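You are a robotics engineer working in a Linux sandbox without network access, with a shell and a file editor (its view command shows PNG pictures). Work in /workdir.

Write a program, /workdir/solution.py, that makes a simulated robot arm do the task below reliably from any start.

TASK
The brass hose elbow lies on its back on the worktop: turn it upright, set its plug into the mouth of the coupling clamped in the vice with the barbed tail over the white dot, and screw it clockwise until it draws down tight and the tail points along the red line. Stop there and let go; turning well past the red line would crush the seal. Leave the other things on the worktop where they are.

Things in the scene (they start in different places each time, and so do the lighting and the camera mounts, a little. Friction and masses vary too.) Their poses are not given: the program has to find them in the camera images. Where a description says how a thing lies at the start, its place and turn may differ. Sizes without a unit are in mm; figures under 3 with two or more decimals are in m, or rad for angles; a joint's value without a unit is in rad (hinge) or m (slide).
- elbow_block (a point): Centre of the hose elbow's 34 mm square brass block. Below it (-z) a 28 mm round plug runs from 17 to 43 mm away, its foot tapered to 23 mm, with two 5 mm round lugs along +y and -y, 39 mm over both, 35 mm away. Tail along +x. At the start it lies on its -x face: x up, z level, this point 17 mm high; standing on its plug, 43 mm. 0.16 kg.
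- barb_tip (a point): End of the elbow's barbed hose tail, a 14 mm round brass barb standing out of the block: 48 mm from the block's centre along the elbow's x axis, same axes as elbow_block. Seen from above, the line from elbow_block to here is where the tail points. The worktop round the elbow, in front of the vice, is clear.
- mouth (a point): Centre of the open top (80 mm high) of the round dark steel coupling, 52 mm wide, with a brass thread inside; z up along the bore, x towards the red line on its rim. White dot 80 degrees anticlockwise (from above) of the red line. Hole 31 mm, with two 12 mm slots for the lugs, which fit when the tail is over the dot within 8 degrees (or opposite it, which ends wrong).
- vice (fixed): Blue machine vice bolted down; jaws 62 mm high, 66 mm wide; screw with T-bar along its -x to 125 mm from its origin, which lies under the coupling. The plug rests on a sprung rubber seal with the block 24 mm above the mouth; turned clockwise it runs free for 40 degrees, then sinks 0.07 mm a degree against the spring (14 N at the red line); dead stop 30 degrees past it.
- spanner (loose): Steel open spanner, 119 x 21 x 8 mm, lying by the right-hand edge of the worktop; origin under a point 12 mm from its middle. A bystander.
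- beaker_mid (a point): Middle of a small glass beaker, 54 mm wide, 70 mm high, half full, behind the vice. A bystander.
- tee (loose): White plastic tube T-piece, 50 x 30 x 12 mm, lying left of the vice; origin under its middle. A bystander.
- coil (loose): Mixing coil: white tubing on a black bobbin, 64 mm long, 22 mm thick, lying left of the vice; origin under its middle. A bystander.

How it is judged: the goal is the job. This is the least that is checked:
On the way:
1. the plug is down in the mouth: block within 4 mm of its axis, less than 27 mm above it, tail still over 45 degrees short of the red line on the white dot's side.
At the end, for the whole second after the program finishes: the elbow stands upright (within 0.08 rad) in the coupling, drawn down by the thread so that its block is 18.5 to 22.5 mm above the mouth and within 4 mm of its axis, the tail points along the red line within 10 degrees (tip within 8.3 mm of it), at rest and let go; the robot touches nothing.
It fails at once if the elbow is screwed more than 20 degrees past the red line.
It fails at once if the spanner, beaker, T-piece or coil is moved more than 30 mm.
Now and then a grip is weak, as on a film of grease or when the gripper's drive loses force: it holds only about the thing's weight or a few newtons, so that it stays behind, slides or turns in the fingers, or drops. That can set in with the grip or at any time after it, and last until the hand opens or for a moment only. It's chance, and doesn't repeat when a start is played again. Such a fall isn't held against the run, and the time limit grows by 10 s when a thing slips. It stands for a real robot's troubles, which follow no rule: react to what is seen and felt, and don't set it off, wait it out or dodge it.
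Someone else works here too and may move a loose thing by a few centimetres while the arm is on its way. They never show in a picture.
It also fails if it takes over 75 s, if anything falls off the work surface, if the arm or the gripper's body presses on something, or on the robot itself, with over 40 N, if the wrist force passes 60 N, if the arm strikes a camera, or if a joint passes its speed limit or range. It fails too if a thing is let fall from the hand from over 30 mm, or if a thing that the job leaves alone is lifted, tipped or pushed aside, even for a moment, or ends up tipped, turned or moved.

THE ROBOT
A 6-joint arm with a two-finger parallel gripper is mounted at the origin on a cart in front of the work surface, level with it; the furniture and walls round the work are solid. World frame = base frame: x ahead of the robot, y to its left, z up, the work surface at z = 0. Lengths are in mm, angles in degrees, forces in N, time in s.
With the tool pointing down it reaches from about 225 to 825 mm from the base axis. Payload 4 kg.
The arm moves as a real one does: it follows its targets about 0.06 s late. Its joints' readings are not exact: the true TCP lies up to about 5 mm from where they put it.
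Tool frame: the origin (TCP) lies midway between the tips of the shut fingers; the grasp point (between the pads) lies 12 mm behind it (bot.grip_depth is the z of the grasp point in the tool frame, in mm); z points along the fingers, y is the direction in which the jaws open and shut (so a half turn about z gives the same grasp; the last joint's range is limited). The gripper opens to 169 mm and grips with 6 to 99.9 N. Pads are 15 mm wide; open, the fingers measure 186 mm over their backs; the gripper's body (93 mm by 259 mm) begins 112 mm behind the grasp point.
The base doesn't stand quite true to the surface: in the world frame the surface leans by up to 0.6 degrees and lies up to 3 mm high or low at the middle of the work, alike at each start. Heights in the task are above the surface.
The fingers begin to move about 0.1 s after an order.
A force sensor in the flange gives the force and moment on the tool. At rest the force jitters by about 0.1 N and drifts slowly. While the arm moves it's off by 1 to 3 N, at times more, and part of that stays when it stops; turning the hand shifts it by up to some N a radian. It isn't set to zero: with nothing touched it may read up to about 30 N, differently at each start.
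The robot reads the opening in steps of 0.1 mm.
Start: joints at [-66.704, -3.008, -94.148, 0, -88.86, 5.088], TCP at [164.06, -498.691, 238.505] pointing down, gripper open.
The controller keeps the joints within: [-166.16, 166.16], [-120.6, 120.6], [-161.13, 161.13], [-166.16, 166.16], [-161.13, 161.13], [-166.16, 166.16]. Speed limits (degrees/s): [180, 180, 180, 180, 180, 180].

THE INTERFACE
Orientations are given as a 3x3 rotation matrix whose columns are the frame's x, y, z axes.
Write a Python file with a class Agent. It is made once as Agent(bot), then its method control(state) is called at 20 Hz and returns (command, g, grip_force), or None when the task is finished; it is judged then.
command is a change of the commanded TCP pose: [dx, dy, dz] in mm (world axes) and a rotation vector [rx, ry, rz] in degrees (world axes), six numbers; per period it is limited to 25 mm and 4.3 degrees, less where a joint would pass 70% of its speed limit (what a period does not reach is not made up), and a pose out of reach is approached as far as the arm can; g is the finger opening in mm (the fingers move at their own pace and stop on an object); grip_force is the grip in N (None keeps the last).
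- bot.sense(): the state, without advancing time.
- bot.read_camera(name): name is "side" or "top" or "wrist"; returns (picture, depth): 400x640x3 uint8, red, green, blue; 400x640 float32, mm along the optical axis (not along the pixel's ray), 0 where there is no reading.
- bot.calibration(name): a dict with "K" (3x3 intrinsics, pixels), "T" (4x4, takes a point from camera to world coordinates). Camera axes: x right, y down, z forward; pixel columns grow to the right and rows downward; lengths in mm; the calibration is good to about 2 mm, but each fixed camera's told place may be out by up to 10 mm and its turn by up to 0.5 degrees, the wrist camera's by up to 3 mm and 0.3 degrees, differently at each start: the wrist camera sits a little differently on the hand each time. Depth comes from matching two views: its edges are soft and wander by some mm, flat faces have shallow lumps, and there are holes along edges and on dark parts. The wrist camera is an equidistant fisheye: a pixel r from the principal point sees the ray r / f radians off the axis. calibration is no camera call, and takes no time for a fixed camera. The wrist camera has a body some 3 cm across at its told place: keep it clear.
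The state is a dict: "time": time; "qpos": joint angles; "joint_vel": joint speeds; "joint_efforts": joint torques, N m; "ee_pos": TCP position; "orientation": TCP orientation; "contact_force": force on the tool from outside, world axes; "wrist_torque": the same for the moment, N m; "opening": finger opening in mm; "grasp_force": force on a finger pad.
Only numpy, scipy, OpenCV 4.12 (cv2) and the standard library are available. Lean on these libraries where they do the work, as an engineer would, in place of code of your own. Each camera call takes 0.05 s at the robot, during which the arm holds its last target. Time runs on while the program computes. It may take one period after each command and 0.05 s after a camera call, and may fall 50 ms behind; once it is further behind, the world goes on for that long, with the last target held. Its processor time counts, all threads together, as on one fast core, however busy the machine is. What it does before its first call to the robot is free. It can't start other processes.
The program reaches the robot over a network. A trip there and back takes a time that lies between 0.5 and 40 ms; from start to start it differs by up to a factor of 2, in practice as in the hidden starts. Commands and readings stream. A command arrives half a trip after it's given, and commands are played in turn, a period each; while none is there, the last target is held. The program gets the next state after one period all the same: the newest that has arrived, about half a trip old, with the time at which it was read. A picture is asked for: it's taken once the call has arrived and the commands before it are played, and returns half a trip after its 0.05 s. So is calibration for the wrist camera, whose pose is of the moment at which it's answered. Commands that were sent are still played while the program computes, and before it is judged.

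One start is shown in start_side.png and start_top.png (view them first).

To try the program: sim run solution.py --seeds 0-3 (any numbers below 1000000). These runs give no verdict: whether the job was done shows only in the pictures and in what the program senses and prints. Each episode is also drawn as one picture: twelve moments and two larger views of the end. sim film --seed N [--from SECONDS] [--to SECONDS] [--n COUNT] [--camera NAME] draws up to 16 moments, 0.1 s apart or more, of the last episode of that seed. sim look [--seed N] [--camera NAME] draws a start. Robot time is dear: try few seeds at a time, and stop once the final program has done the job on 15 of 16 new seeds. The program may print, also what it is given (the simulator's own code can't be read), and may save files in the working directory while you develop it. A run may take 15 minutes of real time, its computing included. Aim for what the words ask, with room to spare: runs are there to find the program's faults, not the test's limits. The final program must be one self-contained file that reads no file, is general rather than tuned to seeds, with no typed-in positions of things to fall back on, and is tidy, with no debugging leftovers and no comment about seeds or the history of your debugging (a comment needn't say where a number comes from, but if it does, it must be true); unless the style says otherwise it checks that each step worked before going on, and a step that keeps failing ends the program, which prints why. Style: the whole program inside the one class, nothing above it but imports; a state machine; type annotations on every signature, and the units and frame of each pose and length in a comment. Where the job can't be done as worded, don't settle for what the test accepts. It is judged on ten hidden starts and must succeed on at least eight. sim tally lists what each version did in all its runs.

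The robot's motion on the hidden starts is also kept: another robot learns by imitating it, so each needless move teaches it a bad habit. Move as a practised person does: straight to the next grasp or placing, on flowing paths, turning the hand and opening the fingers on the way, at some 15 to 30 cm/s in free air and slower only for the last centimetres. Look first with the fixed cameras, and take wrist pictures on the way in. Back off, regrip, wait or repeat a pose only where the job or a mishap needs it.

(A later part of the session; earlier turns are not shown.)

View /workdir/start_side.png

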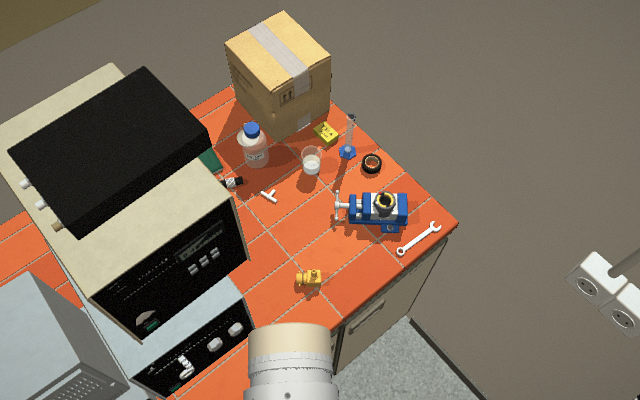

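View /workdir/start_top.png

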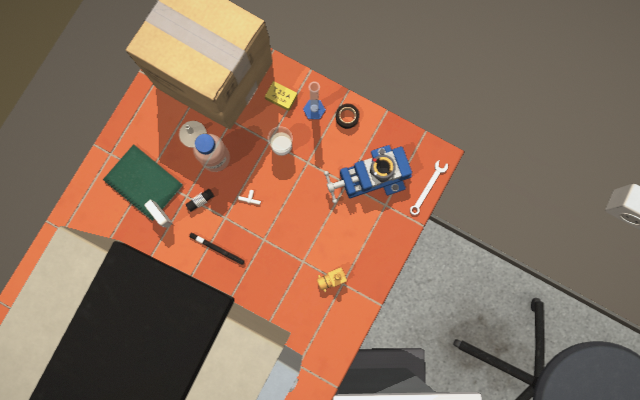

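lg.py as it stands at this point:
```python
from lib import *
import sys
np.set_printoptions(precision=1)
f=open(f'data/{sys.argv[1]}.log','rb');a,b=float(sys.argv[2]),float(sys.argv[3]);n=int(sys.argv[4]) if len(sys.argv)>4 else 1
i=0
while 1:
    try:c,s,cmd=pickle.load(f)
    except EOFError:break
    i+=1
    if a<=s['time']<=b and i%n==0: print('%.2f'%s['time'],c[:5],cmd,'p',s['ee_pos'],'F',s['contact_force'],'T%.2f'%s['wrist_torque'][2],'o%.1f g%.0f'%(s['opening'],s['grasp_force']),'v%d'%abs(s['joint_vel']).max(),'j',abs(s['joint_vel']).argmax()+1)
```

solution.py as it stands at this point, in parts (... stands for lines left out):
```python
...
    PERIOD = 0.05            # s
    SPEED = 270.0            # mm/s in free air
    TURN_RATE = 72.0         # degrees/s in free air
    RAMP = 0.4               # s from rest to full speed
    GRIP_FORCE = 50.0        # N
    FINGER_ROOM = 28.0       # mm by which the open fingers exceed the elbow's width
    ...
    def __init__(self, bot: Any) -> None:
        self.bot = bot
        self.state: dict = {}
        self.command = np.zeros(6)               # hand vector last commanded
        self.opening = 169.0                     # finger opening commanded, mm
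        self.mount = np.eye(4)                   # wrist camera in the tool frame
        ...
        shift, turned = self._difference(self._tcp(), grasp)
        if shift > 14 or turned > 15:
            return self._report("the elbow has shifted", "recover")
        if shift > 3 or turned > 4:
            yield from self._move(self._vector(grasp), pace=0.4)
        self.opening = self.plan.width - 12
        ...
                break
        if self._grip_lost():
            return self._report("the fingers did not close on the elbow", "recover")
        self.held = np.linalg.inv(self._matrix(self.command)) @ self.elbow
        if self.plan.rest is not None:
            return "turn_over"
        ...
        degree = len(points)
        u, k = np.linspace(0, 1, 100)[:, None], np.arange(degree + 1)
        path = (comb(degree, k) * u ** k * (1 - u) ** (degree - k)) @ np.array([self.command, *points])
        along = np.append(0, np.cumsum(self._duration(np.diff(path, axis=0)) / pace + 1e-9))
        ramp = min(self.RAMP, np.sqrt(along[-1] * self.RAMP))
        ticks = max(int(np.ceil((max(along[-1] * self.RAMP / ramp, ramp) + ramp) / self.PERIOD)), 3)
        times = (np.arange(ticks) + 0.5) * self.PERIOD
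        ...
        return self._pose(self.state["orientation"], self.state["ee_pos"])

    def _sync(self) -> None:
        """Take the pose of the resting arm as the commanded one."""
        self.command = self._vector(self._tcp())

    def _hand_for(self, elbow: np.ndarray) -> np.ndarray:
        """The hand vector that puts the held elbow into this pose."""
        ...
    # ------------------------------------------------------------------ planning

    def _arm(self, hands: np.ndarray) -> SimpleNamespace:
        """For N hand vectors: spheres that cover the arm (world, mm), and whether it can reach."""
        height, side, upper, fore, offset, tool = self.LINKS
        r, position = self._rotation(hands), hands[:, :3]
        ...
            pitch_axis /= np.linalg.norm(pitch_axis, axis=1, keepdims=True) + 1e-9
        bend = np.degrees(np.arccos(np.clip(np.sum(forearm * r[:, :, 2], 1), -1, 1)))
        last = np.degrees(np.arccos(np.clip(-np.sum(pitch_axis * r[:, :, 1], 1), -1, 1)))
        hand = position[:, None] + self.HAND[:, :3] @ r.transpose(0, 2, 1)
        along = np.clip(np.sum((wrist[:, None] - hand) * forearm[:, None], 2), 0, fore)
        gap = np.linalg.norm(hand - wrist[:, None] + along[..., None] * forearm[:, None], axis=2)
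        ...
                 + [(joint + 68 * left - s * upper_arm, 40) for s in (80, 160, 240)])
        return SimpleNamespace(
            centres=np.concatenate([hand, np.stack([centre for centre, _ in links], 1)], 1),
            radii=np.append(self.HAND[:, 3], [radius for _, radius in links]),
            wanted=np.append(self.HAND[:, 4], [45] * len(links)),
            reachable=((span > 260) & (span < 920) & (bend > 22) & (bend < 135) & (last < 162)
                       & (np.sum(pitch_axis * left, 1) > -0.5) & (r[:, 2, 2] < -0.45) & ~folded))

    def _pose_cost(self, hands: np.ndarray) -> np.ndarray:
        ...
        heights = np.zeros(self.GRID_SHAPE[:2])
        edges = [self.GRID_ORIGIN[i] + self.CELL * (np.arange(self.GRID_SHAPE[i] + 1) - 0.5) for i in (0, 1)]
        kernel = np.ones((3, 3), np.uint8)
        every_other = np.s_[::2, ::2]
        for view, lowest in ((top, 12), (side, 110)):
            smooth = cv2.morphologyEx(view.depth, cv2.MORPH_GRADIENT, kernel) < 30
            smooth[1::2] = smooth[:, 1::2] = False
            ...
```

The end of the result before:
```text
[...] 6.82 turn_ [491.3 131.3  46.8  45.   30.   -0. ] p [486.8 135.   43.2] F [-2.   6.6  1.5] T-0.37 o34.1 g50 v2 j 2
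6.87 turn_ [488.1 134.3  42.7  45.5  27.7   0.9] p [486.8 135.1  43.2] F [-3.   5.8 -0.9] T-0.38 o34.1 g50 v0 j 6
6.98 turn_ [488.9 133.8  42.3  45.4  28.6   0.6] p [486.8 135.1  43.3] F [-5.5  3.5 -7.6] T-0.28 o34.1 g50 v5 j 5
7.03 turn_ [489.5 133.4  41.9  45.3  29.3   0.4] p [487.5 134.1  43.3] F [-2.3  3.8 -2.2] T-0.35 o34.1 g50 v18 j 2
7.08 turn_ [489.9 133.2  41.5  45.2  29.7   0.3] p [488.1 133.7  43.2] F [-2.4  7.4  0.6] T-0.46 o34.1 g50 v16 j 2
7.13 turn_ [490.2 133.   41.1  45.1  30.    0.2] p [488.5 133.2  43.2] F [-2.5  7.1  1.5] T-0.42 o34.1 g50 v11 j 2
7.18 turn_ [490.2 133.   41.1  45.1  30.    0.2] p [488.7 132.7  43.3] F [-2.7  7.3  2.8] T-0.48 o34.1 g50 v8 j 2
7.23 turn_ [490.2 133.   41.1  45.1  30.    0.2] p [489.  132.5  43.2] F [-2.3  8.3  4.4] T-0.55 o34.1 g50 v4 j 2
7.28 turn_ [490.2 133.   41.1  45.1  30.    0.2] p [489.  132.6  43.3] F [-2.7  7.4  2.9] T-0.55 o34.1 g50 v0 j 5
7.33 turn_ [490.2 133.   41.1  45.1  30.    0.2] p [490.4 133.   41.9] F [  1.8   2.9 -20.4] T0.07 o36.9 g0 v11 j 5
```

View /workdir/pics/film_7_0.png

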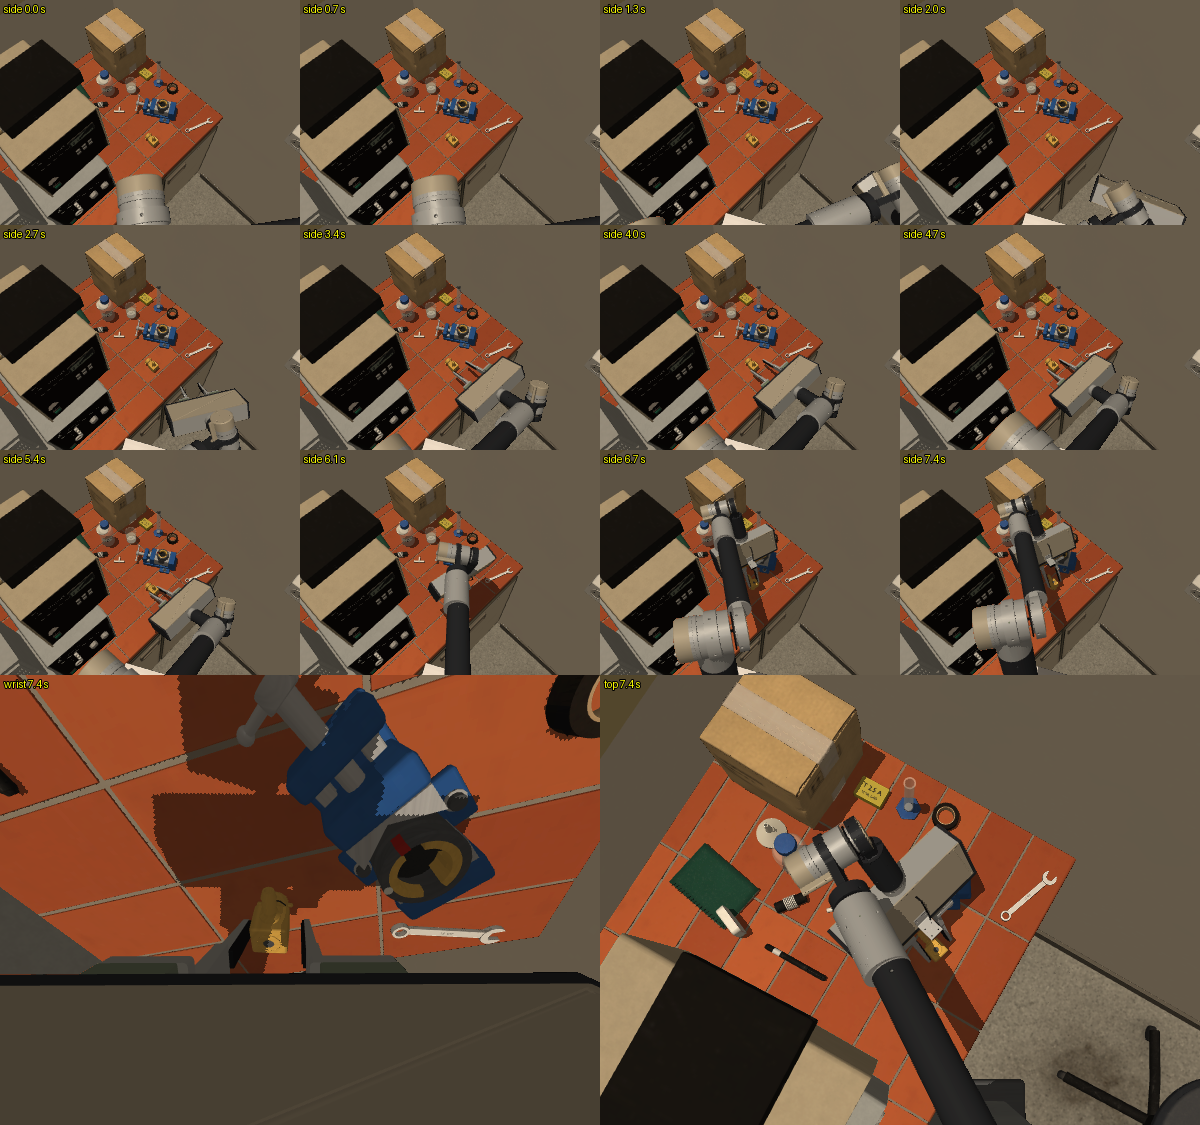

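```bash
cd /workdir; python3 - <<'E'
s=open('solution.py').read()
def R(a,b,n=1):
    global s
    assert s.count(a)>=1,a
    s=s.replace(a,b)
R('''    RAMP = 0.4 ''','''    JOINT_RATES = np.array([60, 55, 60, 95, 95, 100])     # degrees/s, inside the controller's cap
    START = (164.06, -498.691, 238.505, -71.792, 0, 0)     # hand vector the arm is sent to at first
    RAMP = 0.4 ''')
R("self.command = np.zeros(6)               # hand","self.command = np.array(self.START)      # hand")
R('''        along = np.append(0, np.cumsum(self._duration(np.diff(path, axis=0)) / pace + 1e-9))
''','''        joint_time = (np.abs(np.diff(self._arm(path).joints, axis=0)) / self.JOINT_RATES).max(1)
        along = np.append(0, np.cumsum(
            np.maximum(self._duration(np.diff(path, axis=0)) / pace, joint_time) + 1e-9))
''')
R('''        """Take the pose of the resting arm as the commanded one."""
        self.command = self._vector(self._tcp())
''','''        """If the resting arm is further from the commanded pose than friction explains, believe it."""
        shift, turned = self._difference(self._tcp(), self._matrix(self.command))
        if shift > 6 or turned > 1.5:
            self.command = self._vector(self._tcp())
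''')
R('''        hand = position[:, None]''','''        twist = np.degrees(np.arccos(np.clip(np.sum(pitch_axis * left, 1), -1, 1)))
        knee = np.arccos(np.clip(np.sum(forearm * upper_arm, 1), -1, 1))
        hand = position[:, None]''')
R('''            radii=np.append''','''            joints=np.column_stack([np.degrees([swing, lean, knee]).T, twist, bend, last]),
            radii=np.append''')
R("(np.sum(pitch_axis * left, 1) > -0.5)","(twist < 120)")
R('''spheres that cover the arm (world, mm), and whether it can reach."""''','''spheres that cover the arm (world, mm), the joints' angles (the last
        four unsigned) and whether the arm can take up the pose."""''')
R("shift > 3 or turned > 4","shift > 4 or turned > 4")
R("self.held = np.linalg.inv(self._matrix(self.command)) @ self.elbow","self.held = np.linalg.inv(self._tcp()) @ self.elbow")
R("        every_other = np.s_[::2, ::2]\n","")
open('solution.py','w').write(s)
E
python3 dev.py; rm data/r*; sim run dbg.py --seeds 0; python3 lg.py r3881_2192 6.5 30
```

```text
seed 0: ran (18.53 s, 0.29 s of it while the program computed)
  peaks (forces smoothed over 0.04 s; joint_speed as a share of its limit): {'wrist_N': 11.14, 'joint_speed': 0.55}
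  printed:
    [0.00 survey] tag r3881_2192
    
      mouth True [635.9 130.6  80. ] 93.0 
      fit 0.80 [825.3 274.5  17. ] up [57.3 -0.  -0. ] hand [-526.5 -867.7  223.6] y [ -0.2 -38.5 -42.4] pitch -90.4 brg -120.7 dm [189.4 143.9 -63. ] 
      fit 0.99 [473.3 130.3  17. ] up [57.3 -0.  -0. ] hand [-499.5 -488.3  222.3] y [-0.2 36.5 44.1] pitch 89.6 brg 86.6 dm [-162.6   -0.4  -63. ] [0.12 approach] 
      plan 0.05s [476.1 134.7  16.   57.8 -60.   -0. ] [0.] [491.3 131.3  37.8  45.   30.   -0. ] [0.] 
      fit 0.97 [468.2 131.5  19.3] up [57.3  0.1 -0.5] hand [-24.8  -2.8  51.7] y [  0.2 -57.3   1.1] pitch -30.8 brg 158.1 dm [-167.7    0.9  -60.7] 
      mouth True [630.1 133.1  81.9] 90.3 [4.57 grip] 
      fit 0.98 [468.1 130.6  18.5] up [57.3  0.3 -0.7] hand [-3.1  0.8 -5.8] y [  0.3 -57.3  -0.3] pitch -30.7 brg 173.1 dm [-162.    -2.5  -63.4] 
      mouth True [630.1 132.2  81.2] 90.7 [5.03 turn_over] 
      fit 0.95 [492.4 132.2  50. ] up [ 0.7  1.9 57.3] hand [-2.1  1.4 -4.1] y [  0.7 -57.3   1.7] pitch -30.6 brg -46.7 dm [-137.8   -0.   -31.1] [7.75 approach] 
      plan 0.01s [493.6 132.9  40.4  44.9  -0.1   0. ] [0.] [628.2 132.5  99.2 170.7  -0.   -0. ] [0. 0. 0.] [8.65 grip] 
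      fit 0.97 [491.4 132.5  43.8] up [-1.4  0.1 57.3] hand [-2.  -1.  -3.1] y [ -0.1 -57.3   0.1] pitch 1.4 brg -45.5 dm [-138.8    0.2  -37.4] 
      mouth True [625.4 128.8  79. ] 93.0 [9.12 carry] 
      fit 0.85 [623.6 131.7 147.7] up [-3.   0.  57.2] hand [-1.4  2.  -4.1] y [ -0.2 -57.3   0. ] pitch 3.2 brg 80.0 dm [-1.8  3.  68.7] 
      mouth True [627.2 133.6  80.9] 93.0 [11.73 insert] 
      fit 0.91 [627.  133.7 104.5] up [ 0.2  1.  57.3] hand [-1.2  1.8 -4. ] y [ -0.2 -57.3   1.1] pitch 3.0 brg 80.2 dm [-0.3  0.1 23.6] [13.90 screw] [16.15 release] 
      fit 0.90 [627.9 132.2 102.4] up [-2.3  0.9 57.2] hand [-0.1  1.8 -6. ] y [ -3.1 -57.2   0.6] pitch 5.5 brg 3.0 dm [ 0.7 -1.3 21.5] [16.42 retreat] 17.2 s: the elbow is screwed in with its tail on the red line
seed 0 drawn, picture: /workdir/pics/film_8_0.png
1 run
6.53 turn_ [488.1 132.3  60.1  47.6  13.4   0.1] p [485.3 137.   61. ] F [ -2.7   0.9 -18. ] T0.01 o33.8 g50 v54 j 2
6.58 turn_ [488.8 132.2  59.3  47.1  16.3   0.1] p [486.  136.8  60.5] F [ -3.5   0.9 -17.7] T0.01 o33.8 g50 v54 j 2
6.63 turn_ [489.5 132.1  58.2  46.7  19.2   0.1] p [486.6 136.6  59.8] F [ -3.    1.6 -17.3] T-0.01 o33.8 g50 v54 j 2
6.68 turn_ [490.1 131.9  56.9  46.2  22.    0.1] p [487.3 136.5  58.9] F [ -1.3   1.5 -16.4] T-0.01 o33.8 g50 v54 j 2
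6.73 turn_ [490.7 131.8  55.4  45.8  24.6   0.1] p [488.  136.4  57.9] F [ -2.9   1.2 -16.3] T-0.02 o33.8 g50 v54 j 2
6.78 turn_ [491.2 131.7  53.6  45.5  26.8   0.1] p [488.8 136.2  56.6] F [ -2.9   1.4 -16.3] T-0.01 o33.8 g50 v53 j 2
6.83 turn_ [491.6 131.6  51.6  45.2  28.4   0.1] p [489.5 136.2  54.8] F [ -1.3   1.8 -15.7] T-0.03 o33.8 g50 v48 j 2
6.88 turn_ [491.9 131.6  49.6  45.1  29.4   0.1] p [490.  136.1  52.7] F [ -0.8   2.7 -14.6] T-0.02 o33.8 g50 v41 j 2
6.93 turn_ [492.  131.5  47.6  45.   29.9   0.1] p [490.4 136.   50.4] F [ -1.4   2.9 -15.4] T-0.03 o33.8 g50 v31 j 2
6.98 turn_ [492.  131.5  46.4  45.   30.    0.1] p [490.5 135.9  48.1] F [ -1.4   2.9 -15.9] T-0.03 o33.8 g50 v21 j 2
7.03 turn_ [492.  131.5  46.3  45.   30.    0.1] p [490.6 135.7  45.9] F [ -1.    2.1 -16.8] T-0.04 o33.8 g50 v11 j 2
7.08 turn_ [492.  131.5  46.3  45.   30.    0.1] p [490.6 135.   44.7] F [ -1.9   2.6 -17. ] T-0.06 o33.8 g50 v3 j 2
7.13 turn_ [491.6 131.9  44.5  45.   30.2   0.1] p [490.7 134.1  44.8] F [ -2.9   2.7 -15.9] T-0.06 o33.8 g50 v2 j 4
7.25 turn_ [491.4 132.2  43.3  45.   30.3   0. ] p [491.5 132.3  45.7] F [ -2.5   2.6 -16.8] T-0.05 o33.8 g50 v1 j 1
7.30 turn_ [491.2 132.4  42.4  45.   30.4   0. ] p [492.  131.4  45.5] F [ -1.3   0.2 -15.4] T0.07 o33.8 g50 v3 j 4
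7.35 turn_ [491.1 132.5  41.8  45.   30.4   0. ] p [491.8 131.6  44.3] F [ -1.7   2.3 -15.7] T-0.05 o33.8 g50 v3 j 2
7.40 turn_ [491.  132.6  41.4  45.   30.5   0. ] p [491.2 131.9  43.1] F [ -2.3   2.3 -15.8] T-0.05 o33.8 g50 v2 j 2
7.45 turn_ [491.  132.7  41.   45.   30.5   0. ] p [491.  132.1  42.3] F [ -2.1   2.2 -16.3] T-0.04 o33.8 g50 v1 j 2
7.50 turn_ [490.9 132.7  40.6  45.   30.5   0. ] p [490.9 132.3  41.8] F [ -1.6   2.6 -14.9] T-0.03 o33.8 g50 v1 j 2
7.55 turn_ [490.9 132.7  40.6  45.   30.5   0. ] p [491.  132.3  41.8] F [ -2.1   2.6 -12.4] T-0.10 o33.8 g50 v0 j 1
7.60 turn_ [490.9 132.7  40.6  45.   30.5   0. ] p [491.  132.4  41.8] F [ -2.2   2.5 -11. ] T-0.12 o33.8 g50 v0 j 4
7.65 turn_ [490.9 132.7  40.6  45.   30.5   0. ] p [491.  132.4  41.7] F [ -2.4   2.2 -10.8] T-0.09 o33.8 g50 v0 j 1
7.70 turn_ [490.9 132.7  40.6  45.   30.5   0. ] p [491.1 132.4  41.6] F [ -1.3   2.7 -13.9] T-0.04 o36.7 g0 v0 j 5
7.75 appro [490.9 132.7  40.6  45.   30.5   0. ] p [490.9 132.4  41.4] F [ -2.1   2.5 -14.3] T-0.04 o45.8 g0 v0 j 5
7.80 appro [490.9 132.7  40.6  45.   30.2   0. ] p [490.9 132.5  41.3] F [ -1.9   2.5 -14.4] T-0.04 o55.6 g0 v0 j 2
7.85 appro [491.  132.7  40.6  45.   29.6   0. ] p [491.  132.5  41.3] F [ -2.2   2.  -13.7] T-0.05 o59.8 g0 v1 j 5
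7.90 appro [491.1 132.7  40.6  45.   28.4   0. ] p [491.7 132.8  40.7] F [ -1.    3.2 -14.2] T-0.03 o61.2 g0 v7 j 5
7.95 appro [491.3 132.7  40.6  45.   26.6   0. ] p [491.9 133.2  40. ] F [ -1.4   2.7 -14.4] T-0.02 o61.7 g0 v14 j 5
8.00 appro [491.5 132.8  40.6  45.   24.3   0. ] p [491.7 133.8  39.4] F [ -1.9   2.3 -14.6] T-0.02 o61.9 g0 v24 j 5
8.05 appro [491.7 132.8  40.5  45.   21.5   0. ] p [491.5 134.8  39.2] F [ -1.3   2.9 -15.5] T-0.02 o62.0 g0 v33 j 5
8.10 appro [492.  132.8  40.5  45.   18.5   0. ] p [491.5 135.2  39.1] F [ -1.5   2.9 -14.7] T-0.03 o62.0 g0 v42 j 5
8.15 appro [492.2 132.8  40.5  44.9  15.5   0. ] p [491.9 135.1  39.4] F [ -2.8   1.5 -15.3] T-0.01 o62.0 g0 v49 j 5
8.20 appro [492.5 132.8  40.5  44.9  12.5   0. ] p [492.2 135.1  39.7] F [ -3.1   2.4 -15. ] T-0.02 o62.0 g0 v52 j 2
8.25 appro [492.7 132.9  40.4  44.9   9.4   0. ] p [492.5 135.   40.2] F [ -2.2   1.1 -15.5] T-0.01 o62.0 g0 v54 j 5
8.30 appro [493.  132.9  40.4  44.9   6.6   0. ] p [492.9 134.9  40.5] F [ -1.9   1.5 -15.8] T-0.00 o62.0 g0 v54 j 5
8.35 appro [493.2 132.9  40.4  44.9   4.1   0. ] p [493.3 134.6  40.7] F [ -3.6   0.6 -15.7] T0.00 o62.0 g0 v53 j 5
8.40 appro [493.4 132.9  40.4  44.9   2.2   0. ] p [493.6 134.   41. ] F [ -3.4   1.6 -15.8] T-0.01 o62.0 g0 v48 j 5
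8.45 appro [493.5 132.9  40.4  44.9   0.9   0. ] p [493.9 133.1  41.2] F [ -3.7  -0.2 -16.4] T0.00 o62.0 g0 v40 j 5
8.50 appro [493.5 132.9  40.4  44.9   0.2   0. ] p [493.8 133.2  41.3] F [ -2.9   1.6 -17.5] T-0.00 o62.0 g0 v30 j 2
8.55 appro [493.6 132.9  40.4  44.9  -0.1   0. ] p [493.  132.7  41.5] F [ -2.5   1.1 -17.8] T0.01 o62.0 g0 v20 j 2
8.60 appro [493.6 132.9  40.4  44.9  -0.1   0. ] p [492.7 132.6  41.4] F [ -3.1   0.7 -18. ] T0.01 o62.0 g0 v12 j 5
8.65 grip [493.6 132.9  40.4  44.9  -0.1   0. ] p [493.  132.8  41.2] F [ -3.    0.6 -17.9] T0.00 o62.0 g0 v6 j 5
8.70 grip [493.6 132.9  40.4  44.9  -0.1   0. ] p [493.3 133.   41. ] F [ -2.7   1.5 -17.4] T-0.00 o62.0 g0 v2 j 5
8.82 grip [493.6 132.9  40.4  44.9  -0.1   0. ] p [493.6 133.2  40.6] F [ -2.7   2.  -17.8] T0.01 o62.0 g0 v0 j 5
8.87 grip [493.6 132.9  40.4  44.9  -0.1   0. ] p [493.6 133.2  40.5] F [ -2.6   1.9 -17.7] T0.01 o62.0 g0 v0 j 5
8.92 grip [493.6 132.9  40.4  44.9  -0.1   0. ] p [493.5 133.2  40.3] F [ -2.7   1.8 -17.4] T0.01 o59.1 g0 v0 j 3
8.97 grip [493.6 132.9  40.4  44.9  -0.1   0. ] p [493.5 133.1  40.3] F [ -2.8   1.6 -17.3] T0.02 o50.0 g0 v0 j 3
9.02 grip [493.6 132.9  40.4  44.9  -0.1   0. ] p [493.4 133.1  40.2] F [ -6.7   3.9 -16.3] T0.01 o38.6 g0 v1 j 4
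9.07 grip [493.6 132.9  40.4  44.9  -0.1   0. ] p [493.6 133.3  40.1] F [ -2.7   1.3 -17.7] T0.01 o33.7 g50 v0 j 6
9.12 carry [493.6 132.9  40.5  44.9  -0.1   0. ] p [493.6 133.3  40.1] F [ -2.9   1.8 -17.9] T0.03 o33.7 g50 v0 j 2
9.17 carry [493.6 132.9  41.6  44.9  -0.1   0. ] p [493.6 133.2  40.1] F [ -2.8   2.  -18. ] T0.01 o33.7 g50 v0 j 3
9.22 carry [493.6 132.9  44.6  44.9  -0.1   0. ] p [493.6 133.2  40.2] F [ -2.9   1.5 -19.3] T0.01 o33.7 g50 v0 j 2
9.27 carry [493.6 132.9  50.   44.9  -0.1   0. ] p [493.4 133.   40.5] F [ -2.    1.4 -19.7] T0.02 o33.7 g50 v1 j 2
9.32 carry [493.6 132.9  58.   44.9  -0.1   0. ] p [492.9 132.8  41.7] F [ -2.2   1.9 -21.5] T0.01 o33.7 g50 v5 j 5
9.37 carry [493.7 132.9  68.5  45.   -0.1   0. ] p [491.8 132.4  45.2] F [ -2.2   2.  -22.5] T0.01 o33.7 g50 v15 j 5
9.42 carry [494.1 132.9  80.8  45.4  -0.1   0. ] p [490.5 131.8  52.1] F [ -4.7   0.7 -20.8] T0.01 o33.7 g50 v20 j 5
9.47 carry [494.9 132.9  94.1  46.2  -0.1   0. ] p [490.8 131.9  61.8] F [ -2.3   0.9 -21.1] T0.01 o33.7 g50 v23 j 5
9.52 carry [496.6 132.9 107.4  47.9  -0.1   0. ] p [491.4 132.   73.6] F [ -3.8   2.  -21.1] T0.01 o33.7 g50 v27 j 5
9.57 carry [499.8 132.8 119.9  51.   -0.1   0. ] p [492.4 132.2  86.9] F [ -2.5   1.  -19.7] T-0.01 o33.7 g50 v29 j 5
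9.62 carry [503.5 132.7 128.2  54.6  -0.1   0. ] p [494.1 132.4 100.5] F [ -1.3   1.1 -18.3] T-0.02 o33.7 g50 v43 j 6
9.67 carry [507.1 132.6 133.7  58.2  -0.1   0. ] p [497.  132.9 113.7] F [ -3.   -0.2 -15.9] T0.01 o33.7 g50 v63 j 6
9.72 carry [510.7 132.6 137.8  61.8  -0.1   0. ] p [501.1 133.7 124.7] F [ -3.4   0.5 -17.8] T0.01 o33.7 g50 v72 j 6
9.77 carry [514.4 132.5 140.9  65.4  -0.1   0. ] p [505.1 134.2 132.4] F [ -2.7   2.1 -17.1] T0.02 o33.7 g50 v74 j 6
9.82 carry [518.  132.4 143.4  69.   -0.1   0. ] p [508.7 133.9 137.3] F [ -1.4   0.3 -19. ] T0.02 o33.7 g50 v74 j 6
9.87 carry [521.7 132.3 145.4  72.5  -0.1   0. ] p [512.1 133.5 140.6] F [ -2.5  -0.4 -19.2] T0.01 o33.7 g50 v74 j 6
9.92 carry [525.3 132.2 147.   76.1  -0.1   0. ] p [515.7 133.  143.2] F [ -1.9   0.1 -19.9] T0.01 o33.7 g50 v74 j 6
9.97 carry [528.9 132.1 148.4  79.7  -0.1   0. ] p [519.3 132.4 145.2] F [ -3.3  -0.3 -20.3] T0.01 o33.7 g50 v74 j 6
10.02 carry [532.6 132.1 149.6  83.3  -0.1   0. ] p [523.  131.7 147. ] F [ -1.7  -0.5 -20.6] T0.01 o33.7 g50 v74 j 6
10.07 carry [536.2 132.  150.5  86.9  -0.1   0. ] p [526.6 131.7 148.4] F [ -0.5  -0.6 -20.2] T0.01 o33.7 g50 v73 j 6
10.12 carry [539.8 131.9 151.3  90.5  -0.1   0. ] p [530.2 131.6 149.6] F [  0.8  -1.8 -20.5] T0.01 o33.7 g50 v73 j 6
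10.17 carry [543.5 131.8 152.   94.   -0.1   0. ] p [533.8 131.4 150.6] F [ -0.7  -0.8 -19.8] T0.03 o33.7 g50 v73 j 6
10.22 carry [547.1 131.7 152.5  97.6  -0.1   0. ] p [537.5 131.4 151.4] F [ -0.9  -1.9 -19.3] T0.02 o33.7 g50 v73 j 6
10.27 carry [550.8 131.7 152.9 101.2  -0.1   0. ] p [541.1 131.3 152.1] F [ -0.5  -2.9 -19.9] T0.02 o33.7 g50 v74 j 6
10.32 carry [554.4 131.6 153.3 104.8  -0.1   0. ] p [544.7 131.2 152.7] F [  0.8  -3.6 -19.2] T0.03 o33.7 g50 v74 j 6
10.37 carry [558.  131.5 153.5 108.4  -0.1   0. ] p [548.3 131.1 153.2] F [  1.6  -3.9 -20. ] T0.01 o33.7 g50 v74 j 6
10.42 carry [561.7 131.4 153.7 112.   -0.1   0. ] p [552.  131.1 153.5] F [  1.7  -2.6 -18.5] T0.03 o33.7 g50 v74 j 6
10.47 carry [565.3 131.3 153.8 115.5  -0.1   0. ] p [555.6 131.  153.8] F [  3.2  -2.3 -19.3] T0.02 o33.7 g50 v73 j 6
10.52 carry [568.9 131.2 153.9 119.1  -0.1   0. ] p [559.2 130.9 154.1] F [  2.8  -3.8 -19.1] T0.04 o33.7 g50 v73 j 6
10.57 carry [572.6 131.2 153.9 122.7  -0.1   0. ] p [562.9 130.9 154.2] F [  3.3  -4.  -18.9] T0.04 o33.7 g50 v73 j 6
10.62 carry [576.2 131.1 153.8 126.3  -0.1   0. ] p [566.5 130.8 154.3] F [  4.1  -4.3 -19.2] T0.03 o33.7 g50 v73 j 6
10.67 carry [579.9 131.  153.7 129.9  -0.1   0. ] p [570.1 130.7 154.3] F [  5.1  -4.1 -17.6] T0.04 o33.7 g50 v73 j 6
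10.72 carry [583.5 130.9 153.5 133.4  -0.1   0. ] p [573.8 130.7 154.3] F [  4.5  -3.9 -17.2] T0.05 o33.7 g50 v73 j 6
10.77 carry [587.1 130.8 153.3 137.   -0.1   0. ] p [577.4 130.7 154.2] F [  3.8  -3.9 -18.5] T0.05 o33.7 g50 v73 j 6
10.82 carry [590.8 130.8 153.  140.6  -0.1   0. ] p [581.  130.6 154. ] F [  4.7  -4.7 -19. ] T0.05 o33.7 g50 v73 j 6
10.87 carry [594.4 130.7 152.6 144.2  -0.1   0. ] p [584.6 130.5 153.8] F [  4.5  -4.  -19.2] T0.06 o33.7 g50 v73 j 6
10.92 carry [598.1 130.6 152.2 147.8  -0.1   0. ] p [588.3 130.5 153.5] F [  7.2  -3.5 -19.4] T0.06 o33.7 g50 v73 j 6
10.97 carry [601.7 130.5 151.7 151.4  -0.1   0. ] p [591.9 130.5 153.2] F [  7.1  -2.4 -19.4] T0.05 o33.7 g50 v73 j 6
11.02 carry [605.3 130.4 151.2 154.9  -0.1   0. ] p [595.5 130.4 152.9] F [  7.4  -3.1 -18.5] T0.06 o33.7 g50 v73 j 6
11.07 carry [609.  130.3 150.5 158.5  -0.1   0. ] p [599.2 130.4 152.4] F [  7.9  -2.3 -19.9] T0.06 o33.7 g50 v73 j 6
11.12 carry [612.6 130.3 149.6 162.1  -0.1   0. ] p [602.8 130.4 151.9] F [  6.7  -3.1 -19.4] T0.07 o33.7 g50 v73 j 6
11.17 carry [615.9 130.2 148.7 165.4  -0.1   0. ] p [606.4 130.3 151.2] F [  6.5  -1.2 -19.6] T0.07 o33.7 g50 v73 j 6
11.22 carry [618.7 130.1 147.7 168.1  -0.1   0. ] p [610.  130.3 150.5] F [  7.3  -0.6 -20.5] T0.09 o33.7 g50 v73 j 6
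11.27 carry [620.9 130.1 146.6 170.3  -0.1   0. ] p [613.4 130.2 149.6] F [  8.2  -1.3 -18.3] T0.07 o33.7 g50 v71 j 6
11.32 carry [622.4 130.  145.4 171.7  -0.1   0. ] p [616.5 130.2 148.5] F [  8.5  -1.9 -18.8] T0.09 o33.7 g50 v57 j 6
11.37 carry [623.2 130.  144.4 172.5  -0.1   0. ] p [619.4 130.3 147.4] F [  9.1  -1.4 -18.9] T0.10 o33.7 g50 v41 j 6
11.42 carry [623.4 130.  143.4 172.8  -0.1   0. ] p [621.  130.3 146.3] F [  9.6  -1.7 -20. ] T0.10 o33.7 g50 v27 j 6
11.47 carry [623.4 130.  143.3 172.8  -0.1   0. ] p [621.9 130.2 145.1] F [  9.7  -0.8 -20.1] T0.10 o33.7 g50 v14 j 6
11.52 carry [623.4 130.  143.3 172.8  -0.1   0. ] p [622.4 130.2 144.1] F [  9.6  -0.5 -19.7] T0.09 o33.7 g50 v4 j 6
11.57 carry [623.4 130.  143.3 172.8  -0.1   0. ] p [622.4 130.2 143.6] F [  9.5  -0.1 -19.4] T0.09 o33.7 g50 v0 j 6
11.62 carry [623.4 130.  143.3 172.8  -0.1   0. ] p [622.4 130.2 143.5] F [  9.4  -0.3 -19. ] T0.09 o33.7 g50 v0 j 5
11.67 inser [623.5 130.  143.2 172.8  -0.1   0. ] p [622.3 130.2 143.6] F [  9.5  -0.5 -18.7] T0.08 o33.7 g50 v1 j 5
11.78 inser [623.6 130.2 142.5 172.8  -0.3   0. ] p [622.2 129.9 143.6] F [ 10.1  -0.6 -19. ] T0.09 o33.7 g50 v0 j 5
11.83 inser [623.9 130.5 140.8 172.8  -0.9   0. ] p [622.5 130.  143.5] F [  8.3  -0.7 -18.9] T0.08 o33.7 g50 v1 j 3
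11.88 inser [624.4 130.9 137.7 172.9  -1.7   0. ] p [623.6 130.2 143.2] F [  9.2  -0.9 -19. ] T0.09 o33.7 g50 v6 j 3
11.93 inser [624.9 131.4 133.9 173.   -2.4   0. ] p [624.3 130.6 142.2] F [ 10.1  -1.3 -17.8] T0.08 o33.7 g50 v12 j 2
11.98 inser [625.2 131.7 130.1 173.   -2.9   0. ] p [624.7 131.8 139.8] F [  9.8  -0.8 -17.6] T0.09 o33.7 g50 v16 j 2
12.03 inser [625.3 131.8 126.9 173.   -3.2   0. ] p [625.5 133.  135.9] F [  8.7  -0.  -19.1] T0.09 o33.7 g50 v16 j 2
12.08 inser [625.4 131.8 124.9 173.   -3.2   0. ] p [626.9 133.1 131.4] F [ 11.7   0.7 -19.4] T0.09 o33.7 g50 v12 j 2
12.13 inser [625.4 131.8 124.  173.   -3.2   0. ] p [626.7 132.1 127.4] F [ 10.2   0.1 -20.5] T0.09 o33.7 g50 v6 j 2
12.18 inser [625.4 131.8 123.9 173.   -3.2   0. ] p [626.5 130.6 124.7] F [ 10.8  -3.6 -21.2] T0.11 o33.7 g50 v3 j 2
12.23 inser [625.4 131.8 122.7 173.   -3.2   0. ] p [626.3 130.7 123.9] F [  9.9   0.4 -19.8] T0.09 o33.7 g50 v0 j 4
12.28 inser [625.4 131.8 121.5 173.   -3.2   0. ] p [626.4 130.8 124. ] F [  9.9   0.  -19. ] T0.10 o33.7 g50 v0 j 6
12.33 inser [625.4 131.8 120.3 173.   -3.2   0. ] p [626.4 130.8 123.9] F [  9.2   0.3 -18.8] T0.08 o33.7 g50 v1 j 5
12.38 inser [625.4 131.8 119.1 173.   -3.2   0. ] p [626.9 130.9 123.5] F [  9.5   0.1 -18.6] T0.09 o33.7 g50 v2 j 5
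12.43 inser [625.4 131.8 117.9 173.   -3.2   0. ] p [627.  131.  122.6] F [  9.4   0.  -18.8] T0.08 o33.7 g50 v2 j 5
12.48 inser [625.4 131.8 116.7 173.   -3.2   0. ] p [626.8 131.  121.2] F [  9.7   0.1 -18.8] T0.09 o33.7 g50 v2 j 5
12.53 inser [625.4 131.8 115.5 173.   -3.2   0. ] p [626.6 130.9 119.7] F [  9.8   0.6 -18.9] T0.09 o33.7 g50 v2 j 5
12.58 inser [625.4 131.8 114.3 173.   -3.2   0. ] p [626.3 131.  118.3] F [  9.9   0.  -19.3] T0.09 o33.7 g50 v2 j 5
12.63 inser [625.4 131.8 113.1 173.   -3.2   0. ] p [626.2 131.1 116.8] F [  9.3   0.2 -18.1] T0.08 o33.7 g50 v3 j 5
12.68 inser [625.4 131.8 111.9 173.   -3.2   0. ] p [626.1 131.4 115.5] F [  9.8  -0.2 -19.3] T0.08 o33.7 g50 v2 j 5
12.73 inser [625.4 131.8 110.7 173.   -3.2   0. ] p [625.9 131.6 114.1] F [  9.7  -0.1 -18.9] T0.08 o33.7 g50 v2 j 5
12.78 inser [625.4 131.8 109.5 173.   -3.2   0. ] p [625.8 131.8 112.8] F [  9.8   0.9 -18.3] T0.07 o33.7 g50 v2 j 5
12.83 inser [625.4 131.8 108.3 173.   -3.2   0. ] p [625.6 132.2 111.5] F [  9.7  -0.1 -18.6] T0.09 o33.7 g50 v2 j 5
12.88 inser [625.4 131.8 107.2 173.   -3.2   0. ] p [625.3 132.4 110.1] F [  9.4  -0.1 -19. ] T0.09 o33.7 g50 v2 j 5
12.93 inser [625.4 131.8 106.3 173.   -3.2   0. ] p [625.3 132.4 108.8] F [  9.9  -0.5 -19.2] T0.09 o33.7 g50 v2 j 5
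12.98 inser [625.4 131.8 105.5 173.   -3.2   0. ] p [625.3 132.3 107.6] F [ 10.   -0.6 -18.9] T0.08 o33.7 g50 v2 j 5
13.03 inser [625.4 131.8 104.8 173.   -3.2   0. ] p [625.4 132.1 106.6] F [ 10.2  -0.1 -18.9] T0.08 o33.7 g50 v1 j 5
13.08 inser [625.4 131.8 104.2 173.   -3.2   0. ] p [625.4 132.1 105.7] F [ 10.6   0.4 -18.6] T0.08 o33.7 g50 v1 j 5
13.13 inser [625.4 131.8 103.7 173.   -3.2   0. ] p [625.4 132.1 105. ] F [  9.8   0.1 -18.7] T0.09 o33.7 g50 v1 j 5
13.18 inser [625.4 131.8 103.3 173.   -3.2   0. ] p [625.3 132.1 104.4] F [  9.8   0.3 -18.9] T0.08 o33.7 g50 v1 j 5
13.23 inser [625.4 131.8 103.  173.   -3.2   0. ] p [625.3 132.1 103.9] F [ 10.    0.  -19.2] T0.08 o33.7 g50 v0 j 5
13.28 inser [625.4 131.8 102.6 173.   -3.2   0. ] p [625.3 132.1 103.4] F [  9.6  -0.4 -19.4] T0.09 o33.7 g50 v0 j 5
13.33 inser [625.4 131.8 102.3 173.   -3.2   0. ] p [625.3 132.1 103.1] F [  9.4  -0.2 -19.2] T0.07 o33.7 g50 v0 j 5
13.38 inser [625.4 131.8 102.  173.   -3.2   0. ] p [625.3 132.1 102.7] F [  9.6  -0.1 -19.2] T0.07 o33.7 g50 v0 j 5
13.43 inser [625.4 131.8 101.7 173.   -3.2   0. ] p [625.3 132.1 102.4] F [  9.1   0.1 -18.8] T0.08 o33.7 g50 v0 j 5
13.48 inser [625.4 131.8 101.4 173.   -3.2   0. ] p [625.3 132.1 102.1] F [  9.    0.2 -19. ] T0.08 o33.7 g50 v0 j 5
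13.53 inser [625.4 131.8 101.1 173.   -3.2   0. ] p [625.3 132.1 101.8] F [  9.3   0.4 -19.2] T0.08 o33.7 g50 v0 j 5
13.58 inser [625.4 131.8 100.8 173.   -3.2   0. ] p [625.3 132.1 101.5] F [  9.4   0.  -19. ] T0.07 o33.7 g50 v0 j 5
13.63 inser [625.4 131.8 100.5 173.   -3.2   0. ] p [625.3 132.1 101.3] F [  9.3  -0.2 -18.4] T0.08 o33.7 g50 v0 j 5
13.68 inser [625.4 131.8 100.3 173.   -3.2   0. ] p [625.3 132.1 101.1] F [  9.4  -0.1 -17.6] T0.08 o33.7 g50 v0 j 5
13.73 inser [625.4 131.8 100.  173.   -3.2   0. ] p [625.3 132.1 101. ] F [  9.2  -0.2 -16.9] T0.08 o33.7 g50 v0 j 5
13.78 inser [625.4 131.8 100.  173.   -3.2   0. ] p [625.3 132.1 100.8] F [  9.1  -0.1 -16.2] T0.08 o33.7 g50 v0 j 3
13.83 screw [625.4 131.8 100.  172.9  -3.2   0. ] p [625.3 132.1 100.7] F [  8.8  -0.3 -15.9] T0.09 o33.7 g50 v0 j 5
13.95 screw [625.4 131.8 100.  172.5  -3.2   0. ] p [625.3 132.1 100.6] F [  8.8  -0.  -15.4] T0.09 o33.7 g50 v0 j 2
14.00 screw [625.4 131.9 100.  171.9  -3.2   0. ] p [625.3 132.1 100.6] F [  9.1   0.1 -15.1] T0.09 o33.7 g50 v1 j 6
14.05 screw [625.4 131.9 100.  171.1  -3.2   0. ] p [625.3 132.1 100.5] F [  8.7   0.4 -15.1] T0.09 o33.7 g50 v8 j 6
14.10 screw [625.4 131.9 100.  170.   -3.2   0. ] p [625.3 132.2 100.5] F [  8.7   0.1 -14. ] T0.10 o33.7 g50 v12 j 6
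14.15 screw [625.4 131.9 100.  168.8  -3.2   0. ] p [625.3 132.3 100.3] F [  8.8   0.7 -14.3] T0.10 o33.7 g50 v17 j 6
14.20 screw [625.4 132.  100.  167.4  -3.2   0. ] p [625.3 132.4 100.2] F [  8.9  -0.4 -13.8] T0.11 o33.7 g50 v20 j 6
14.25 screw [625.4 132.  100.  165.8  -3.2   0. ] p [625.4 132.5 100.1] F [  9.1  -0.7 -13.2] T0.10 o33.7 g50 v24 j 6
14.30 screw [625.4 132.1 100.  164.   -3.2   0. ] p [625.4 132.7  99.9] F [  8.8  -0.3 -12.2] T0.11 o33.7 g50 v28 j 6
14.35 screw [625.5 132.1 100.  162.1  -3.2   0. ] p [625.5 132.8  99.7] F [  9.   -0.6 -11.5] T0.09 o33.7 g50 v31 j 6
14.40 screw [625.5 132.2 100.  160.   -3.2   0. ] p [625.5 132.9  99.5] F [  9.1  -1.8 -10.9] T0.11 o33.7 g50 v34 j 6
14.45 screw [625.5 132.2 100.  157.8  -3.2   0. ] p [625.6 133.   99.5] F [  8.3  -0.9 -10.9] T0.11 o33.7 g50 v37 j 6
14.50 screw [625.5 132.3 100.  155.5  -3.2   0. ] p [625.6 133.2  99.5] F [ 8.5 -0.5 -9.9] T0.10 o33.7 g50 v40 j 6
14.55 screw [625.5 132.3 100.  153.1  -3.2   0. ] p [625.7 133.3  99.5] F [  8.3  -1.4 -10.8] T0.10 o33.7 g50 v42 j 6
14.60 screw [625.6 132.4 100.  150.6  -3.2   0. ] p [625.8 133.4  99.5] F [  8.   -1.2 -10.5] T0.11 o33.7 g50 v44 j 6
14.65 screw [625.6 132.4 100.  148.   -3.2   0. ] p [625.9 133.6  99.5] F [  7.5  -2.  -10.5] T0.10 o33.7 g50 v46 j 6
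14.70 screw [625.6 132.5 100.  145.4  -3.2   0. ] p [626.  133.7  99.5] F [  7.5  -1.9 -11. ] T0.11 o33.7 g50 v48 j 6
14.75 screw [625.7 132.5 100.  142.7  -3.2   0. ] p [626.1 133.6  99.5] F [  7.1  -2.6 -10.5] T0.11 o33.7 g50 v50 j 6
14.80 screw [625.7 132.6 100.  140.   -3.2   0. ] p [626.1 133.6  99.5] F [  6.9  -2.5 -10. ] T0.10 o33.7 g50 v51 j 6
14.85 screw [625.8 132.6 100.  137.2  -3.2   0. ] p [626.2 133.6  99.5] F [  6.1  -2.4 -11.2] T0.12 o33.7 g50 v52 j 6
14.90 screw [625.8 132.7 100.  134.4  -3.2   0. ] p [626.2 133.6  99.5] F [  5.7  -3.  -11.1] T0.10 o33.7 g50 v53 j 6
14.95 screw [625.9 132.7  99.9 131.6  -3.2   0. ] p [626.3 133.6  99.5] F [  5.6  -2.9 -10.8] T0.08 o33.7 g50 v54 j 6
15.00 screw [625.9 132.8  99.7 128.8  -3.2   0. ] p [626.4 133.6  99.5] F [  5.3  -3.2 -11.1] T0.08 o33.7 g50 v54 j 6
15.05 screw [626.  132.8  99.5 126.1  -3.2   0. ] p [626.6 133.5  99.4] F [ 4.9 -3.6 -9.6] T0.09 o33.7 g50 v54 j 6
15.10 screw [626.  132.9  99.3 123.3  -3.2   0. ] p [626.6 133.5  99.4] F [ 4.7 -1.9 -9.4] T0.11 o33.7 g50 v54 j 6
15.15 screw [626.1 133.   99.1 120.6  -3.2   0. ] p [626.5 133.4  99.3] F [ 3.8 -2.4 -9.9] T0.10 o33.7 g50 v54 j 6
15.20 screw [626.2 133.   98.9 118.   -3.2   0. ] p [626.5 133.4  99.2] F [ 4.7 -3.4 -9.3] T0.10 o33.7 g50 v53 j 6
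15.25 screw [626.2 133.1  98.8 115.4  -3.2   0. ] p [626.5 133.3  99.1] F [ 4.4 -2.5 -9.3] T0.08 o33.7 g50 v53 j 6
15.30 screw [626.3 133.1  98.6 112.9  -3.2   0. ] p [626.4 133.4  99.1] F [ 3.5 -3.2 -9.2] T0.09 o33.7 g50 v52 j 6
15.35 screw [626.3 133.2  98.4 110.5  -3.2   0. ] p [626.5 133.3  99. ] F [ 3.8 -3.6 -9.4] T0.09 o33.7 g50 v50 j 6
15.40 screw [626.4 133.2  98.3 108.2  -3.2   0. ] p [626.6 133.3  98.9] F [ 3.3 -3.2 -7.9] T0.08 o33.7 g50 v49 j 6
15.45 screw [626.4 133.3  98.1 106.   -3.2   0. ] p [626.7 133.2  98.8] F [ 3.5 -2.2 -7.6] T0.07 o33.7 g50 v47 j 6
15.50 screw [626.5 133.3  98.  104.   -3.2   0. ] p [626.7 133.2  98.8] F [ 2.8 -3.3 -7.3] T0.11 o33.7 g50 v45 j 6
15.55 screw [626.5 133.4  97.8 102.1  -3.2   0. ] p [626.7 133.1  98.7] F [ 1.7 -3.9 -8. ] T0.10 o33.7 g50 v43 j 6
15.60 screw [626.6 133.4  97.7 100.3  -3.2   0. ] p [626.7 133.1  98.6] F [ 2.1 -3.5 -6.9] T0.09 o33.7 g50 v40 j 6
15.65 screw [626.6 133.5  97.6  98.7  -3.2   0. ] p [626.6 133.   98.6] F [ 2.  -3.7 -7.3] T0.09 o33.7 g50 v38 j 6
15.70 screw [626.7 133.5  97.5  97.3  -3.2   0. ] p [626.6 133.   98.5] F [ 1.  -2.7 -6.3] T0.09 o33.7 g50 v35 j 6
15.75 screw [626.7 133.6  97.5  96.   -3.2   0. ] p [626.6 133.   98.4] F [ 1.2 -3.2 -6.6] T0.10 o33.7 g50 v31 j 6
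15.80 screw [626.7 133.7  97.4  95.   -3.2   0. ] p [626.7 133.   98.4] F [ 0.2 -2.4 -6.8] T0.10 o33.7 g50 v28 j 6
15.85 screw [626.7 133.7  97.4  94.1  -3.2   0. ] p [626.7 133.   98.3] F [-0.2 -2.7 -6.5] T0.10 o33.7 g50 v24 j 6
15.90 screw [626.8 133.8  97.3  93.5  -3.2   0. ] p [626.7 132.9  98.3] F [-0.  -2.5 -6.7] T0.10 o33.7 g50 v20 j 6
15.95 screw [626.8 133.9  97.3  93.1  -3.2   0. ] p [626.7 132.9  98.2] F [-0.3 -2.1 -6.6] T0.10 o33.7 g50 v16 j 6
16.00 screw [626.8 133.9  97.3  93.   -3.2   0. ] p [626.8 132.8  98.2] F [-0.5 -2.4 -6.1] T0.10 o33.7 g50 v11 j 6
16.05 screw [626.8 133.9  97.3  93.   -3.2   0. ] p [626.8 132.8  98.2] F [-0.6 -2.8 -6.4] T0.11 o33.7 g50 v6 j 6
16.10 screw [626.8 133.9  97.3  93.   -3.2   0. ] p [626.8 132.8  98.2] F [-0.2 -2.4 -6.3] T0.10 o33.7 g50 v2 j 6
16.15 relea [626.8 133.9  97.3  93.   -3.2   0. ] p [626.8 132.8  98.1] F [-0.6 -2.5 -6.5] T0.11 o33.7 g50 v0 j 6
16.20 relea [626.8 133.9  97.3  93.   -3.2   0. ] p [626.8 132.8  98.1] F [-0.6 -2.5 -6.5] T0.11 o33.7 g50 v0 j 6
16.25 relea [626.8 133.9  97.3  93.   -3.2   0. ] p [626.8 132.8  98.1] F [-0.6 -2.5 -6.5] T0.10 o33.7 g50 v0 j 5
16.30 relea [626.8 133.9  97.3  93.   -3.2   0. ] p [626.6 132.9  97.7] F [  0.6  -2.8 -17.1] T0.02 o36.5 g0 v3 j 6
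16.35 retre [626.8 133.9  97.5  93.   -3.2   0. ] p [626.1 132.8  96.7] F [  0.   -2.8 -17.4] T0.02 o45.6 g0 v0 j 3
16.47 retre [626.8 133.9  98.7  93.   -3.2   0. ] p [626.2 132.5  96.3] F [  0.8  -3.1 -17.5] T0.02 o60.4 g0 v0 j 6
16.52 retre [626.8 133.8 101.9  93.   -3.2   0. ] p [626.2 132.8  96.3] F [  0.9  -2.  -17.3] T0.02 o61.5 g0 v0 j 6
16.57 retre [626.8 133.6 107.4  93.   -3.2   0. ] p [626.1 132.8  96.3] F [  1.6  -2.1 -17.9] T0.02 o61.7 g0 v0 j 6
16.62 retre [626.8 133.3 115.1  93.   -3.2   0. ] p [625.6 132.7  97.1] F [  1.4  -3.1 -20.3] T0.01 o61.9 g0 v7 j 5
16.67 retre [626.8 133.  124.6  93.   -3.2   0. ] p [624.3 132.5 100.8] F [  0.6  -1.9 -19.8] T0.02 o62.0 g0 v15 j 5
16.72 retre [626.8 132.7 134.8  93.   -3.2   0. ] p [624.2 132.5 107.8] F [  0.7  -1.3 -20.4] T0.02 o62.0 g0 v16 j 5
16.77 retre [626.9 132.3 145.   93.   -3.2   0. ] p [624.7 132.7 117.5] F [  0.4  -2.7 -18.6] T0.02 o62.0 g0 v19 j 5
16.82 retre [626.9 132.  154.5  93.   -3.2   0. ] p [625.3 133.  128.3] F [  1.5  -1.9 -17.2] T0.03 o62.0 g0 v20 j 5
16.87 retre [626.9 131.7 162.2  93.   -3.2   0. ] p [625.7 133.1 139.1] F [  1.9  -3.1 -17.3] T0.03 o62.0 g0 v20 j 5
16.92 retre [626.9 131.5 167.7  93.   -3.2   0. ] p [626.  133.  149.3] F [  1.2  -2.6 -17.9] T0.01 o62.0 g0 v18 j 5
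16.97 retre [626.9 131.4 170.9  93.   -3.2   0. ] p [626.3 132.9 158.2] F [  0.4  -3.2 -16.4] T0.03 o62.0 g0 v15 j 5
17.02 retre [626.9 131.4 172.1  93.   -3.2   0. ] p [626.5 132.8 165. ] F [  0.7  -2.6 -15.7] T0.02 o62.0 g0 v10 j 5
17.07 retre [626.9 131.4 172.3  93.   -3.2   0. ] p [626.7 132.6 169.5] F [  1.2  -3.2 -16.2] T0.01 o62.0 g0 v6 j 5
17.12 retre [626.9 131.4 172.3  93.   -3.2   0. ] p [626.7 132.5 171.5] F [  1.2  -2.2 -16.2] T0.02 o62.0 g0 v2 j 5
17.17 retre [626.9 131.4 172.3  93.   -3.2   0. ] p [626.6 132.3 171.9] F [  1.1  -2.4 -17.5] T0.02 o62.0 g0 v0 j 5
17.22 retre [626.9 131.4 172.3  93.   -3.2   0. ] p [626.4 132.2 171.9] F [  1.   -2.5 -18.3] T0.03 o62.0 g0 v0 j 1
```

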